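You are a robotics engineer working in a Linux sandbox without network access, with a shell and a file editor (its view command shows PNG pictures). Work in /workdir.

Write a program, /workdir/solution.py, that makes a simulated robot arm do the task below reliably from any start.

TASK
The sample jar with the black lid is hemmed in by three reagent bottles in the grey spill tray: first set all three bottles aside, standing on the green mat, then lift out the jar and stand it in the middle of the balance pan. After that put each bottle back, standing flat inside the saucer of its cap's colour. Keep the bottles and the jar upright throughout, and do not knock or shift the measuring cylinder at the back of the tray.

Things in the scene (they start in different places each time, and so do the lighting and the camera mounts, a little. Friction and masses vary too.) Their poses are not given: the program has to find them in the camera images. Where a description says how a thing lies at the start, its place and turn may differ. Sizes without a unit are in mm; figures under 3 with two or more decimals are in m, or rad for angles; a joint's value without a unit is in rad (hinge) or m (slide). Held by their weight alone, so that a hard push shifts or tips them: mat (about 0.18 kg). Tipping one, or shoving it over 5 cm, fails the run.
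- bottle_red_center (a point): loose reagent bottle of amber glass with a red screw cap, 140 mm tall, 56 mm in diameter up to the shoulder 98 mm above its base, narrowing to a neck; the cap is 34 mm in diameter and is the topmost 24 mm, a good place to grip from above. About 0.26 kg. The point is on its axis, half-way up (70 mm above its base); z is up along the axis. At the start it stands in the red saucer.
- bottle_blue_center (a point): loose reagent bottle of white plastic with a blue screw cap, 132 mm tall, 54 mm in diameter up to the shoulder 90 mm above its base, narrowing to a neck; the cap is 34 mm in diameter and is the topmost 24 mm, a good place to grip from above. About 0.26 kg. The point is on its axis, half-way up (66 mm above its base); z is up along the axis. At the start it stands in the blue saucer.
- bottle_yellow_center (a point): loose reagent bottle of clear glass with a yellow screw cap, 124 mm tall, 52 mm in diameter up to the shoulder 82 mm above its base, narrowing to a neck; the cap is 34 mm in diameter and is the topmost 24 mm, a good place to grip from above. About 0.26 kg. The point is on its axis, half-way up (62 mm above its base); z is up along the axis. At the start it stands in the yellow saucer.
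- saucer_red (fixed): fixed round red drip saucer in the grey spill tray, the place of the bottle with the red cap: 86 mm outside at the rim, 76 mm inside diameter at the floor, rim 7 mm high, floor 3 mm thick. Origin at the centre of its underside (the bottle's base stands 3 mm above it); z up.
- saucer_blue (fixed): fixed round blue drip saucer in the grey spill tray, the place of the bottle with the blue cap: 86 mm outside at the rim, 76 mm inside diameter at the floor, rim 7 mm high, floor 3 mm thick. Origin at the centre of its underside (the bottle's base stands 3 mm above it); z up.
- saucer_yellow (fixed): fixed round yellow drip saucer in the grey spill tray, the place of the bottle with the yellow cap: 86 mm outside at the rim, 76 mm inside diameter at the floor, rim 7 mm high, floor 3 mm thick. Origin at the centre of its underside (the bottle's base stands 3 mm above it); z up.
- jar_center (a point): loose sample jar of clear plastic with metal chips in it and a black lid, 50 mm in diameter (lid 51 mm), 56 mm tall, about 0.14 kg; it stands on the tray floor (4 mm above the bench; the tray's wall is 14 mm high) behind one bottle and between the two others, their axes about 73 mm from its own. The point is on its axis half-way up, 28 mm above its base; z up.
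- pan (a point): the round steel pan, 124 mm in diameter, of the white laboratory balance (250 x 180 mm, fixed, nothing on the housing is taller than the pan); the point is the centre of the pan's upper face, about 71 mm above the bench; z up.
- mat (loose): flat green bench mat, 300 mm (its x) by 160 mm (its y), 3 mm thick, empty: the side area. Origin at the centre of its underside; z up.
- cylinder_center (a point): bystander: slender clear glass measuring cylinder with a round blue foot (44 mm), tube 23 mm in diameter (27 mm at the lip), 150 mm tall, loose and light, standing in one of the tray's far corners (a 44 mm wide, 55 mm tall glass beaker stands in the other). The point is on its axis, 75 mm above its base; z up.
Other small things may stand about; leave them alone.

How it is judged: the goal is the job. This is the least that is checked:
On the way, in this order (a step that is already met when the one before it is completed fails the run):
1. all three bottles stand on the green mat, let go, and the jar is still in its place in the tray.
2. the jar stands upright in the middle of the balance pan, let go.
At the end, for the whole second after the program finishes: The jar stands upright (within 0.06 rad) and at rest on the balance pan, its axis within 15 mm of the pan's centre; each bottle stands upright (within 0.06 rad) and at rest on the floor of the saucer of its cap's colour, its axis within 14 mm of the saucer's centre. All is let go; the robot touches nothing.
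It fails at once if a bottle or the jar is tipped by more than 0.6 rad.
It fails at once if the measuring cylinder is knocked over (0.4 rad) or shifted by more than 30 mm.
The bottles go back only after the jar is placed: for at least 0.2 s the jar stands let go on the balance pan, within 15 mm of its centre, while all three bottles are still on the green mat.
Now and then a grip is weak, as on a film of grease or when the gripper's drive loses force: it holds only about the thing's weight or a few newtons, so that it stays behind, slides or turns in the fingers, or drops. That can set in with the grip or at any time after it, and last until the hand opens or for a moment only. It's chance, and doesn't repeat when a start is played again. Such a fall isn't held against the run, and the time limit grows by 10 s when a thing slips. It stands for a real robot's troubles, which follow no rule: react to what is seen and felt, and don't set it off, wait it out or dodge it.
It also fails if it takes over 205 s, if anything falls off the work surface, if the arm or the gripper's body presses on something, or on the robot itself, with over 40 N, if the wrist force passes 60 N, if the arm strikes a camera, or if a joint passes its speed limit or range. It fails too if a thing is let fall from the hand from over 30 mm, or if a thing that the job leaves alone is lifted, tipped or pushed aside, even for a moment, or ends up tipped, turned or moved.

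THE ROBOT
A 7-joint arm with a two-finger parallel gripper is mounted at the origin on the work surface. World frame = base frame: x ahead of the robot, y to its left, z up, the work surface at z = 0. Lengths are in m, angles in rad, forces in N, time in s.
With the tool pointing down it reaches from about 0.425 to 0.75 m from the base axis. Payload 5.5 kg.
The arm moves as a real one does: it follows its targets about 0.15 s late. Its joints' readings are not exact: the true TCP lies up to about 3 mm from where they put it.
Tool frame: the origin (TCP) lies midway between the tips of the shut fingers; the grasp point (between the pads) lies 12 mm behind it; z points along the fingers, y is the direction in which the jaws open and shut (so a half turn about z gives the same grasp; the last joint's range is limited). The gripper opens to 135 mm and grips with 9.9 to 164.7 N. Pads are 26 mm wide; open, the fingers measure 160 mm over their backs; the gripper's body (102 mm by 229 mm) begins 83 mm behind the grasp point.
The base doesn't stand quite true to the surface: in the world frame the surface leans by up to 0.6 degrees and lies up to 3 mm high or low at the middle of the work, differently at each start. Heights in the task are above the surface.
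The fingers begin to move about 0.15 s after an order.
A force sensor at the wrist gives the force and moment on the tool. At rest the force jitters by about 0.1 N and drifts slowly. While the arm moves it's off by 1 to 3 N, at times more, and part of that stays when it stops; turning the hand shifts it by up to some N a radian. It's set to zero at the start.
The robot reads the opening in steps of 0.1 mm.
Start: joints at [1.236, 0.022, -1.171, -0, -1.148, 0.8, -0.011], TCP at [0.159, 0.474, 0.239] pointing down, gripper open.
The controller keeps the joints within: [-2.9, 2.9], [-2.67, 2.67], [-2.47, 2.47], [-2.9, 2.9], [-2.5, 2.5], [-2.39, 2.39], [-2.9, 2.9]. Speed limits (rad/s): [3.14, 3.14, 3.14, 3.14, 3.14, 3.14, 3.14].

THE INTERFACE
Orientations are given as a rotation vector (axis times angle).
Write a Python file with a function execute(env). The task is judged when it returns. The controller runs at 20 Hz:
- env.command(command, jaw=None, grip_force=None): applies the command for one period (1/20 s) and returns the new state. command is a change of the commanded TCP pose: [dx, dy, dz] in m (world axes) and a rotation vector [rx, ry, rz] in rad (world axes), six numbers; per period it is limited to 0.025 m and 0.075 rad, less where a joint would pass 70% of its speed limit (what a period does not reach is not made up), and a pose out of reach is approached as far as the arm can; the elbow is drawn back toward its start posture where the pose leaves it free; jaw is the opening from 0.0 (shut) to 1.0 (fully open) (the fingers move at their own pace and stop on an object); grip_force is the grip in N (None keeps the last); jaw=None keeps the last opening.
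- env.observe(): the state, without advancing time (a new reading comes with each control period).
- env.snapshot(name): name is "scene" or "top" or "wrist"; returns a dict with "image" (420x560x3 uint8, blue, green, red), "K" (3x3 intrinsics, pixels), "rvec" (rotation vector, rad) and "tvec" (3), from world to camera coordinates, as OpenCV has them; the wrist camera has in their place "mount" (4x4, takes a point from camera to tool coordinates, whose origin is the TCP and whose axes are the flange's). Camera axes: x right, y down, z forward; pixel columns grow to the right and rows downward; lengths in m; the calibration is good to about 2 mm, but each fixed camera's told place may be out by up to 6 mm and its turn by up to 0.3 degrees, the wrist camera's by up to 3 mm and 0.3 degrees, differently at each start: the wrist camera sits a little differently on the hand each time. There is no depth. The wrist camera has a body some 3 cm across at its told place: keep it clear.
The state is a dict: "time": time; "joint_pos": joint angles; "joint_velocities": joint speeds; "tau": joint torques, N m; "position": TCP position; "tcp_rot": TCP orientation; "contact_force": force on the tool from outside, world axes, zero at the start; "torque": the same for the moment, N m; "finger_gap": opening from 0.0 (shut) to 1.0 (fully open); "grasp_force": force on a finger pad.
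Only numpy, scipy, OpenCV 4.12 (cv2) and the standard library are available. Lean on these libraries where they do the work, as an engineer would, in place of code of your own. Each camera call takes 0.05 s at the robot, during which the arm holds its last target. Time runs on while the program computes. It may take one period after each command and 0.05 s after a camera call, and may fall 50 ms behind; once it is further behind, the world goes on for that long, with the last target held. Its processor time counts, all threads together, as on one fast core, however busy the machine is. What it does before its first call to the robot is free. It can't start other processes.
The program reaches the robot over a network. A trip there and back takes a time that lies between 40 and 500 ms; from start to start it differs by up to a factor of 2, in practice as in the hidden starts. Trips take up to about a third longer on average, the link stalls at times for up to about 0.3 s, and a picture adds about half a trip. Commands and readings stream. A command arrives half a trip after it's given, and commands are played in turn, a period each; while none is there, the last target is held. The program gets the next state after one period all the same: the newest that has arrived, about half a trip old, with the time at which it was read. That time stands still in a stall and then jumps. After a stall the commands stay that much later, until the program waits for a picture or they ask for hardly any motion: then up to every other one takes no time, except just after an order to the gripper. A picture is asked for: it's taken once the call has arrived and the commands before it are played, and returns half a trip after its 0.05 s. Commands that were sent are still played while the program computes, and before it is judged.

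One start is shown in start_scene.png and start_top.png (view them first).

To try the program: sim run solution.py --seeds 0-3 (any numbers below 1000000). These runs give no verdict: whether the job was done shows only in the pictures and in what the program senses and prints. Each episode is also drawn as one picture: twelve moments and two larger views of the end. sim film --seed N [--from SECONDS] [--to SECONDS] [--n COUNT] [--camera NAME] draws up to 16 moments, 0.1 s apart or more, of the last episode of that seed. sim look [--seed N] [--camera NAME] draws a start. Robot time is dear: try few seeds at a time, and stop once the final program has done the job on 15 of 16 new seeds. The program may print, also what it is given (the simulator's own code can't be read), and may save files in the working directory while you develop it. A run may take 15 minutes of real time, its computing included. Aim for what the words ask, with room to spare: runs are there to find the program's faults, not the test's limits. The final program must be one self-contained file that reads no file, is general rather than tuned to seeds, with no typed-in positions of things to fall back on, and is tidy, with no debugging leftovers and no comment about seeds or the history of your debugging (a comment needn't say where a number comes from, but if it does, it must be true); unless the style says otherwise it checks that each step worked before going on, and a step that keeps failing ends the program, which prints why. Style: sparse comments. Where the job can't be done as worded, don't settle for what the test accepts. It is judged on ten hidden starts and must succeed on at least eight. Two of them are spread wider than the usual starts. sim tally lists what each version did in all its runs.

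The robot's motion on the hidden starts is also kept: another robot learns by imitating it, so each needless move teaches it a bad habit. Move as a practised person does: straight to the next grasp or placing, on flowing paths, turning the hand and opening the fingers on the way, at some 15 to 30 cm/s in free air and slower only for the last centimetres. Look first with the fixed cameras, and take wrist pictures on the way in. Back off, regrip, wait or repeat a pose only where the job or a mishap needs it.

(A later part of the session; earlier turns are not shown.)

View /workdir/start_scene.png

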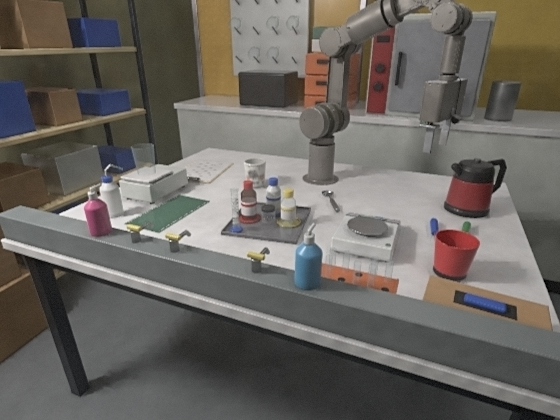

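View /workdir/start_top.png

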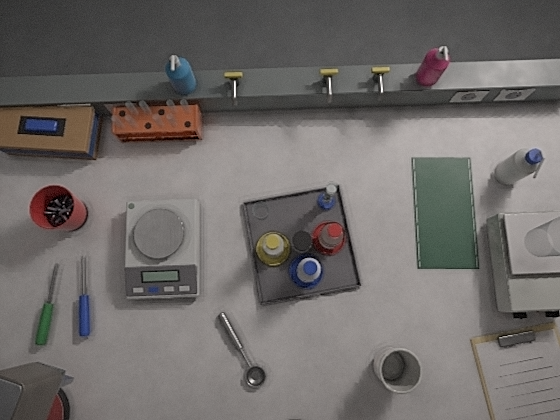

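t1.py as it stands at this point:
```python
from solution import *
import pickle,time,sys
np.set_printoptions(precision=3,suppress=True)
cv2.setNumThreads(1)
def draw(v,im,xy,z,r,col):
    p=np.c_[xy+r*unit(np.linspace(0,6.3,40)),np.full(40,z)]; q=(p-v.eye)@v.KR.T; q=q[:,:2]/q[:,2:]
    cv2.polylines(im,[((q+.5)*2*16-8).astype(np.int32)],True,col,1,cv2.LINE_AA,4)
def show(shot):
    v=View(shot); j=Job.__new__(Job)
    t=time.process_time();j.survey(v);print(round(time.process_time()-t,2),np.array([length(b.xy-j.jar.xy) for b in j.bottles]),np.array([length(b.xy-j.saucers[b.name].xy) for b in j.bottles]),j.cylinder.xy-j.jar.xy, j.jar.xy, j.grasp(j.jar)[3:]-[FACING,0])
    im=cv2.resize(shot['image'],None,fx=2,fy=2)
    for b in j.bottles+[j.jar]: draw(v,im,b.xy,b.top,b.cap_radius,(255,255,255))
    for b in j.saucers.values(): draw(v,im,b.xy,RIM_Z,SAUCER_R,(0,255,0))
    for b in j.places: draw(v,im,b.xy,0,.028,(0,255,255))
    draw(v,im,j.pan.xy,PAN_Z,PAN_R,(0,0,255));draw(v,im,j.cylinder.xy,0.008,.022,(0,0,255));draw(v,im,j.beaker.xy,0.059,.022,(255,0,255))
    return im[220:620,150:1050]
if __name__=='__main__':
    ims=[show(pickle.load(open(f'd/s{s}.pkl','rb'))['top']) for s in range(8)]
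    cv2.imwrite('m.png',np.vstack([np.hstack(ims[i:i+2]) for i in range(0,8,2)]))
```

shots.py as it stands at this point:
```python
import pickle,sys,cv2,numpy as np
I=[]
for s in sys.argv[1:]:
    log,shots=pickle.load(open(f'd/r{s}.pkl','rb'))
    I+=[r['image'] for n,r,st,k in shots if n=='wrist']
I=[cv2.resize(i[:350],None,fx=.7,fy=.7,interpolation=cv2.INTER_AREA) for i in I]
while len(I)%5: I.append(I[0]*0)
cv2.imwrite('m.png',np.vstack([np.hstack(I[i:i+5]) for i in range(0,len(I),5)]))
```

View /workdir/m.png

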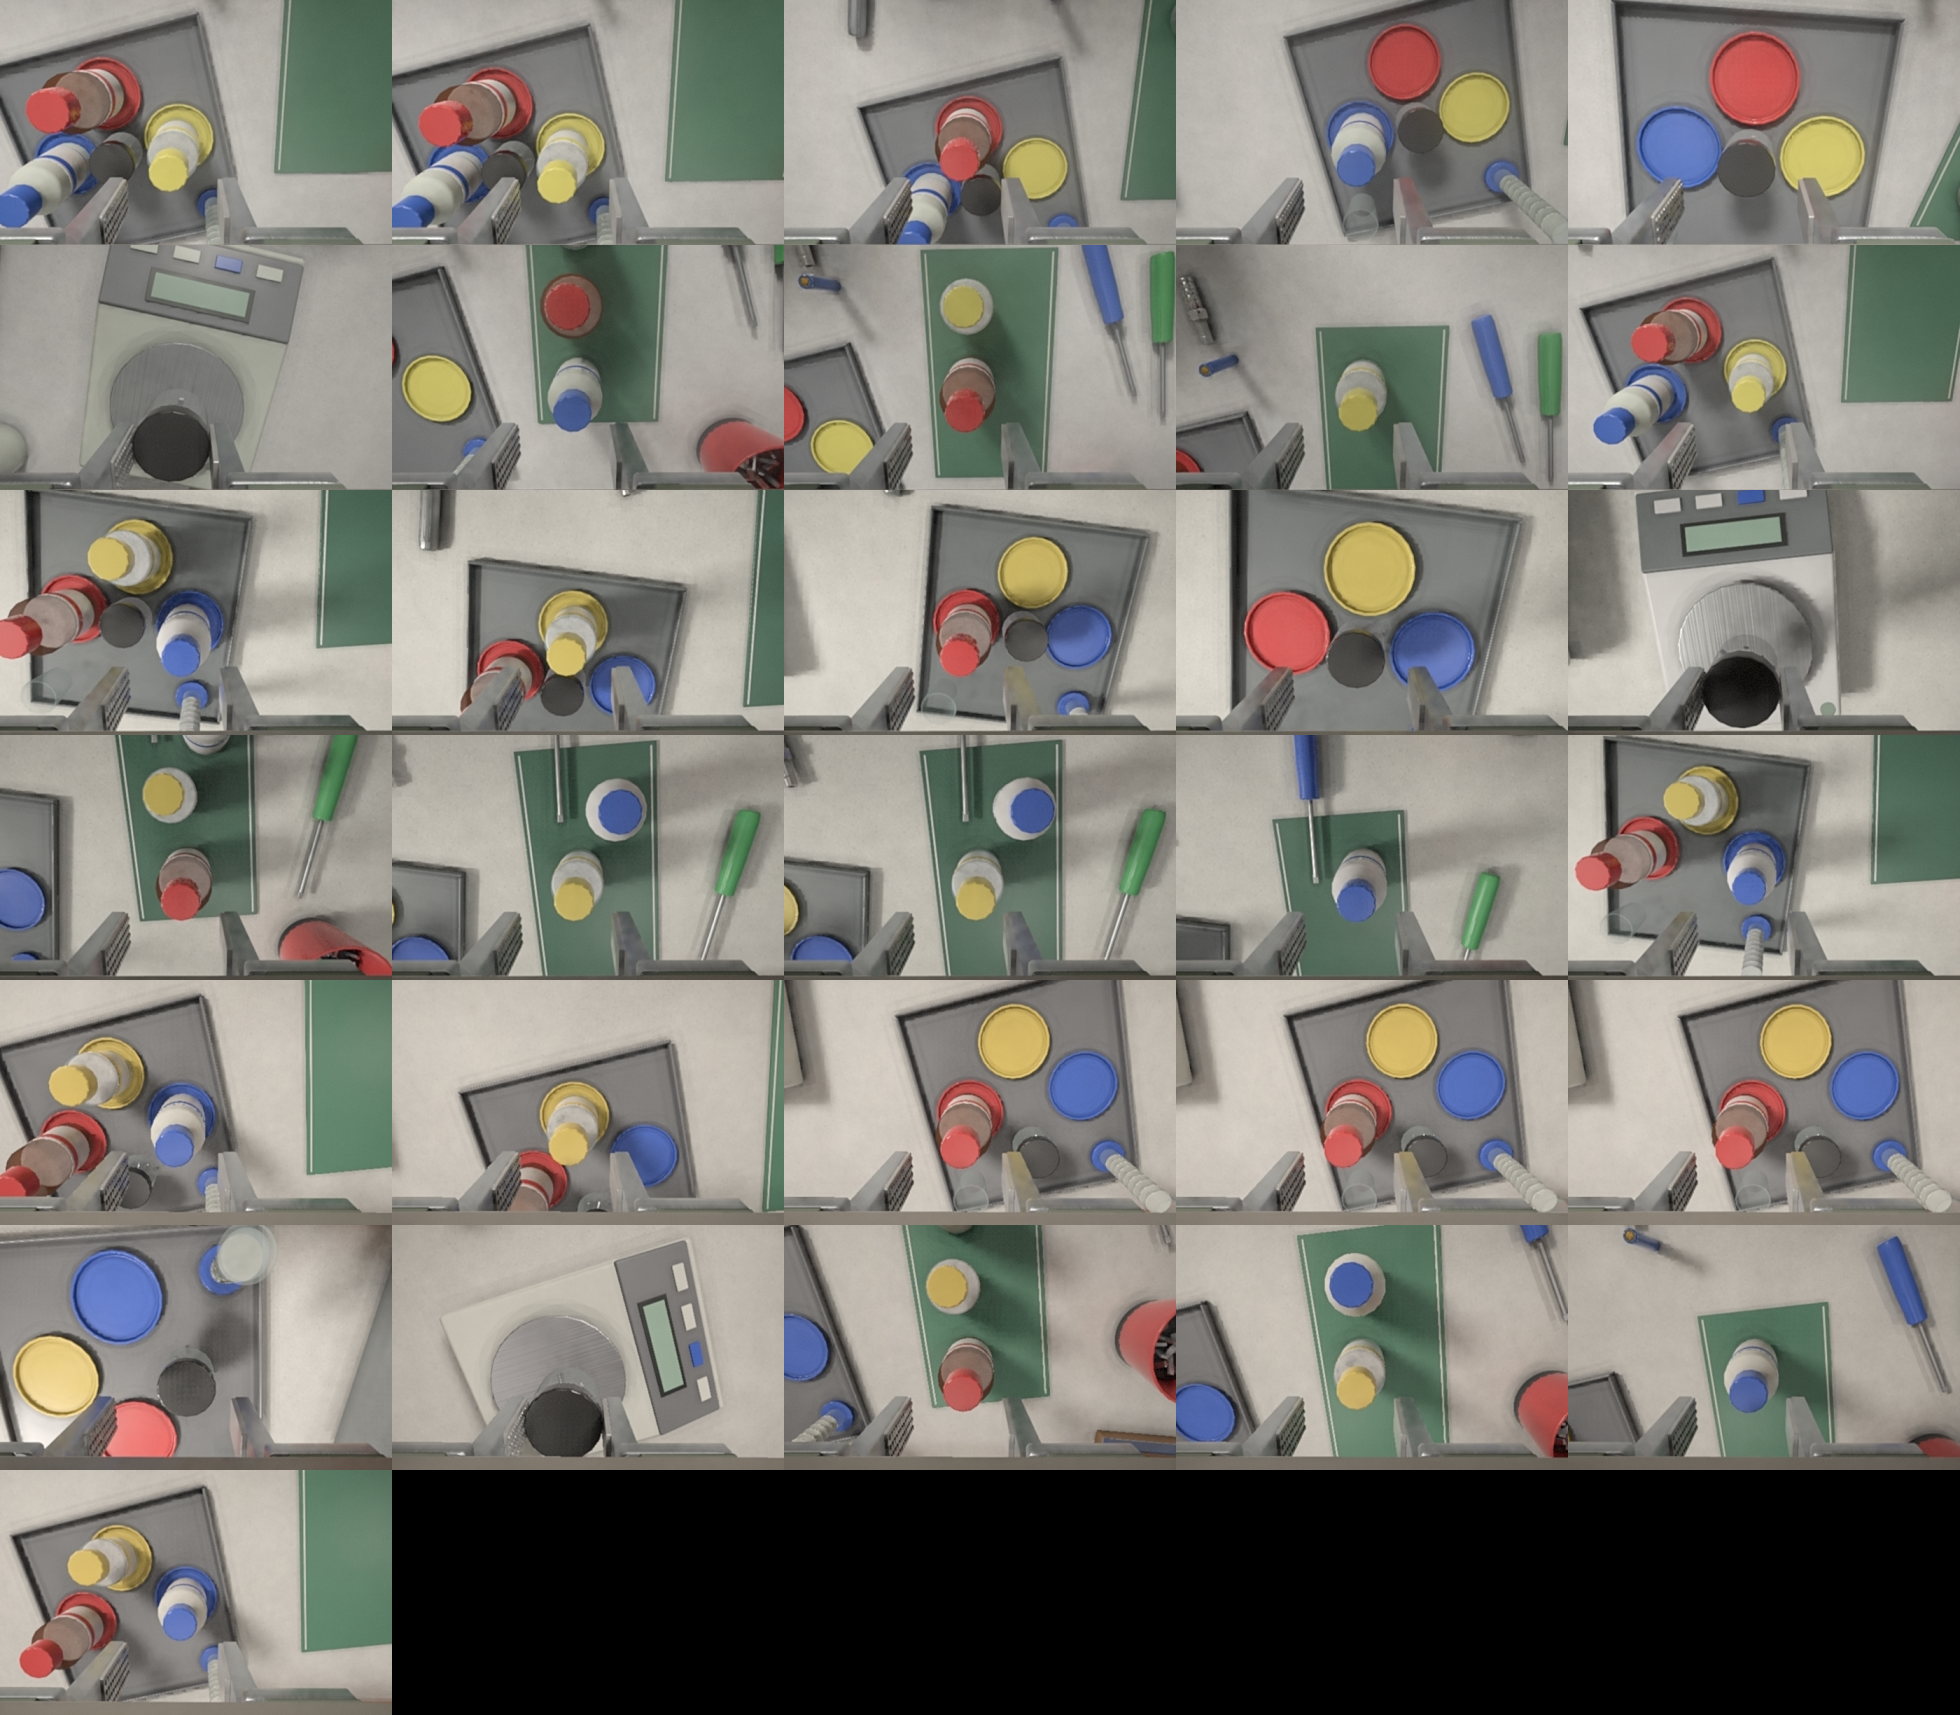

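```bash
cd /workdir; cat > t5.py <<'E'
from t1 import *
def edges(v,guess,span,z,radius,depth,arc=np.pi,soft=.02,excl=None):
    f=cv2.GaussianBlur(darkness(v.image),(0,0),.8)
    pixel=(v.eye[2]-z)/np.linalg.norm(np.cross(v.KR[0],v.KR[2])); best=np.asarray(guess)
    n=unit(np.arctan2(*(v.eye[:2]-best)[::-1])+np.linspace(-arc,arc,48)); t=n[:,::-1]*[-1,1]
    out=[]
    for half,step in ((span,2.5*pixel),(2.5*pixel,.4*pixel)):
        C=best+grid(half,step); h=z-depth*(n@(v.eye[:2]-best)>radius); P=C[:,None]+radius*n
        m=v.sample(f,P,h)
        var=lambda d: abs(v.sample(f,P+d,h)-m)+abs(v.sample(f,P-d,h)-m)
        a,b=var(2*pixel*n),var(2*pixel*t)
        sc=((a-b)/(a+b+soft)).mean(1); i=sc.argmax(); best=C[i]
        if not out: out.append(sc[length(C-best)>.015].max())
    return best,sc.max(),out[0]
ims=[]
for s in (137,102,1,4,7,116,120):
    log,shots=pickle.load(open(f'd/r{s}.pkl','rb'))
    W=[(View(r,st),r['image'],st) for n,r,st,k in shots if n=='wrist']
    k=[i for i,w in enumerate(W) if w[2]['finger_gap']*135>70][0]
    v,im,st=W[k]; p=st['position'][:2]
    a=v.outline(darkness(v.image),p,.07,.06,.0255,.01); 
    res=[edges(v,p,.07,.06,.0255,d,soft=.04) for d in (.01,)]
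    print(s,'lid',(a[0]-p)*1000,round(a[1],2),*[f"{(r[0]-p)*1000} {r[1]:.2f} {r[2]:.2f}" for r in res],end=' | ')
    im=cv2.resize(im,None,fx=2,fy=2); draw(v,im,res[0][0],.06,.0255,(0,0,255)); im=im[330:630,400:680]
    v,im2,st=W[k+1]; p=st['position'][:2]; a=v.pan(p,.018); r=edges(v,p,.02,PAN_Z,PAN_R,0,1.6,.04); print('pan',(a[0]-p)*1000,(r[0]-p)*1000,round(r[1],2),round(r[2],2))
    im2=cv2.resize(im2,None,fx=2,fy=2); draw(v,im2,r[0],PAN_Z,PAN_R,(0,0,255)); im2=cv2.resize(im2[200:700,280:780],(280,280))
    ims.append(np.vstack([im,im2]))
    j=Job.__new__(Job); j.survey(View(shots[0][1]))
    for b in j.bottles:
        o=[]
        for v,_,st in W:
            if length(st['position'][:2]-b.xy)<.025 and st['finger_gap']*135>55:
                c=v.cap(b,.025)[0]; f,sc=v.outline(-tint(v.image,b.name),c,.015,SAUCER_Z+{'blue':0,'red':.02,'yellow':.016}[b.name],b.radius,arc=1.4)
                sa=v.saucer(b.name,c,.02)[0]
                o.append(f"foot-cap {(1000*(f-c)).round(1)} {sc:.2f} cap-saucer {(1000*(c-sa)).round(1)}")
        print('   ',b.name,*o)
cv2.imwrite('m.png',np.hstack(ims))
log,shots=pickle.load(open(f'd/r4.pkl','rb'))
cv2.imwrite('m2.png',np.hstack([cv2.resize(shots[i][1]['image'][110:310,190:350],None,fx=3,fy=3,interpolation=cv2.INTER_CUBIC) for i in (1,2,3)]))
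E
python3 t5.py
```

View /workdir/m.png

View /workdir/m2.png

```text
137 lid [ 2.07  -5.819] 0.41 [ 2.35  -5.148] 0.45 0.32 | pan [10.864 -3.035] [11.106 -3.035] 0.53 0.27
    blue foot-cap [0.7 0. ] 0.76 cap-saucer [ 2.1 -0.7] foot-cap [0. 0.] 0.77 cap-saucer [ 0.8 -1.6]
    yellow foot-cap [-0.3  0.6] 0.67 cap-saucer [ 2.4 -3.9]
    red foot-cap [-0.3  0.3] 0.81 cap-saucer [-4.   2.2]
102 lid [1.399 0.224] 0.4 [0.951 0.672] 0.44 0.32 | pan [-2.123  2.123] [-1.899  2.514] 0.59 0.4
    blue foot-cap [2.2 1.5] 0.76 cap-saucer [-0.3 -4.6] foot-cap [1.1 1.6] 0.77 cap-saucer [ 0.4 -0.9]
    yellow foot-cap [-0.3  2. ] 0.70 cap-saucer [-1.8 -4.2]
    red foot-cap [-0.3  2.1] 0.79 cap-saucer [ 0.4 -1.8]
1 lid [ 1.396 -2.066] 0.43 [ 1.396 -0.726] 0.51 0.34 | pan [ 5.039 -2.793] [ 4.554 -3.036] 0.52 0.24
    yellow foot-cap [-1.7  0.6] 0.69 cap-saucer [-0.3 -1.4] foot-cap [-2.   0.7] 0.67 cap-saucer [ 0.  -4.2] foot-cap [-2.3  0.4] 0.70 cap-saucer [ 0.  -3.1]
    red foot-cap [-2.1  0.3] 0.80 cap-saucer [-2.2 -2.9]
    blue foot-cap [-0.7 -0.3] 0.75 cap-saucer [0.  2.1]
4 lid [2.347 0.95 ] 0.47 [ 2.068 -0.727] 0.61 0.32 | pan [-0.243  2.794] [0.729 3.766] 0.5 0.29
    blue foot-cap [0.3 0. ] 0.74 cap-saucer [3.6 0.3] foot-cap [0. 0.] 0.75 cap-saucer [ 0.  -0.8]
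    red foot-cap [-1.8  1.1] 0.78 cap-saucer [ 3.6 -3.3]
    yellow foot-cap [-2.7  0.6] 0.69 cap-saucer [ 1.4 -1.4]
7 lid [ 0.949 -0.726] 0.48 [ 1.842 -0.447] 0.59 0.31 | pan [ 2.004 -3.522] [ 1.275 -4.069] 0.49 0.38
    blue foot-cap [0.3 1.5] 0.77 cap-saucer [-0.3 -5. ] foot-cap [0.4 1.6] 0.77 cap-saucer [-0.4  0. ]
    yellow foot-cap [-1.7  2.7] 0.67 cap-saucer [ 1.8 -1.8]
    red foot-cap [-0.7  2.1] 0.80 cap-saucer [ 1.1 -0.7]
116 lid [4.645 4.868] 0.46 [5.092 4.924] 0.60 0.32 | pan [12.172 -5.511] [11.87  -6.056] 0.56 0.26
    blue foot-cap [0.  0.7] 0.77 cap-saucer [-1.1  0.3] foot-cap [-0.4  0.8] 0.77 cap-saucer [ 0.4 -1.2]
    yellow foot-cap [-1.1  1.4] 0.66 cap-saucer [0. 0.]
    red foot-cap [-1.1  1.8] 0.80 cap-saucer [ 1.8 -4.7] foot-cap [-1.1  0.7] 0.79 cap-saucer [ 0.4 -7.6] foot-cap [-1.1  0.7] 0.79 cap-saucer [ 2.5 -9.1]
120 lid [ 2.569 -6.758] 0.4 [ 3.463 -5.362] 0.43 0.31 | pan [0.243 3.277] [0.485 3.034] 0.51 0.33
    blue foot-cap [1.5 0. ] 0.79 cap-saucer [-1.8 -1.5] foot-cap [ 0.4 -0.4] 0.79 cap-saucer [0.4 0. ]
    yellow foot-cap [-1.7  0.6] 0.69 cap-saucer [2.4 0. ]
    red foot-cap [-0.7  0.7] 0.82 cap-saucer [-1.5 -2.9]
```

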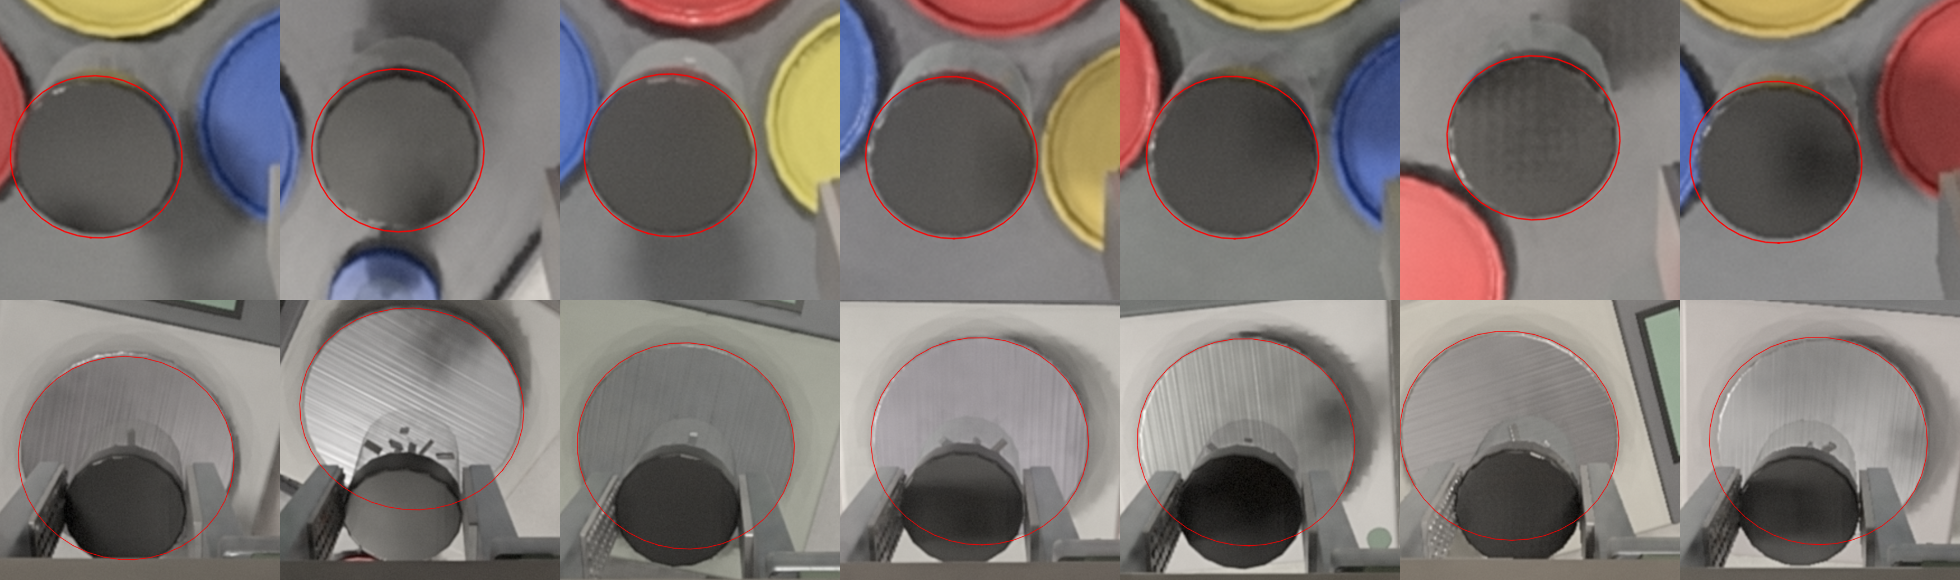

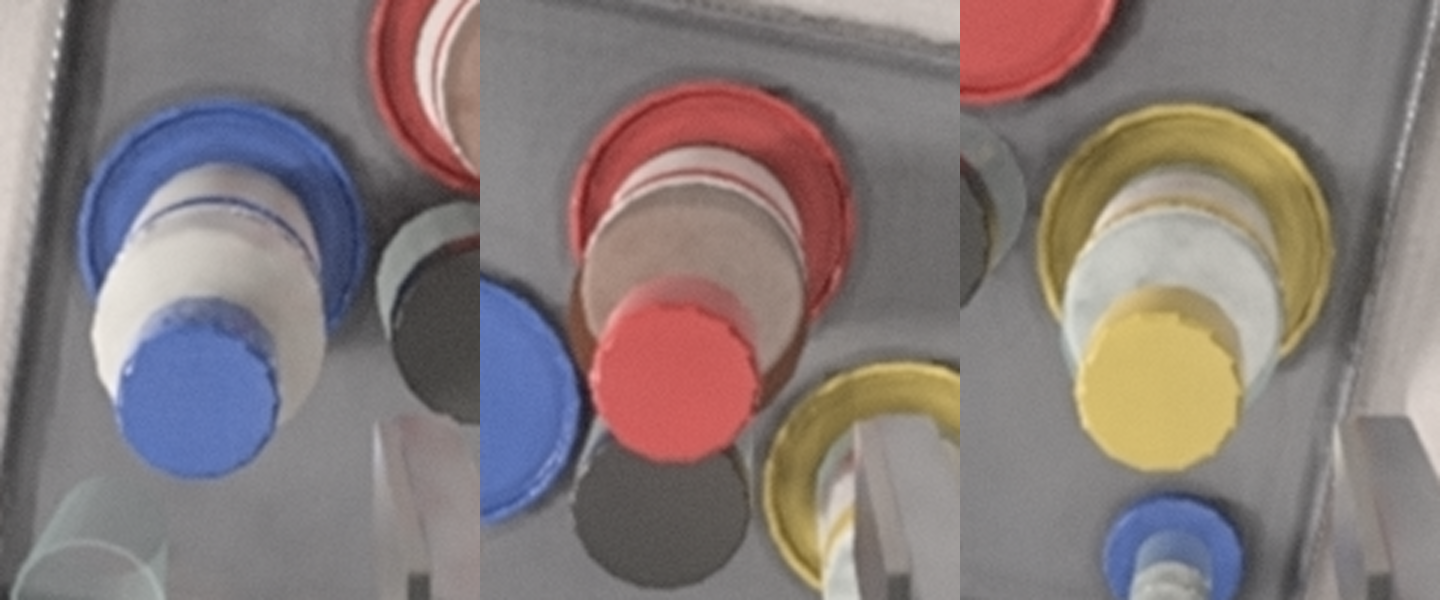

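```bash
cd /workdir; cat > t6.py <<'E'
from t1 import *
d=pickle.load(open('d/s6.pkl','rb')); T,S=View(d['top']),View(d['scene'])
def ray(v,p): r=np.linalg.solve(v.KR,[*p,1]); return r/length(r)
def tri(a,b):
    A=np.c_[ray(T,a),-ray(S,b)]; t=np.linalg.lstsq(A,S.eye-T.eye,rcond=None)[0]; return T.eye+t[0]*ray(T,a),S.eye+t[1]*ray(S,b)
print(tri((523,159),(108.5,164)), tri((517,163),(107,169)))
r=ray(S,(135.5,142.5))
for x in (.38,.42,.46): print(S.eye+r*(x-S.eye[0])/r[0])
r=ray(T,(560,240))
for z in (.17,.2,.22): print(T.eye+r*(z-T.eye[2])/r[2])
cv2.imwrite('m.png',np.hstack([cv2.resize(d['top']['image'][130:330,440:560],None,fx=4,fy=4),cv2.resize(d['scene']['image'][90:290,70:230],None,fx=4,fy=4)]))
E
python3 t6.py
```

View /workdir/m.png

```text
(array([ 0.692, -0.534,  0.193]), array([ 0.692, -0.535,  0.194])) (array([ 0.689, -0.532,  0.169]), array([ 0.696, -0.542,  0.176]))
[ 0.38  -0.7    0.173]
[ 0.42  -0.662  0.187]
[ 0.46  -0.624  0.201]
[ 0.51  -0.616  0.17 ]
[ 0.507 -0.598  0.2  ]
[ 0.505 -0.586  0.22 ]
```

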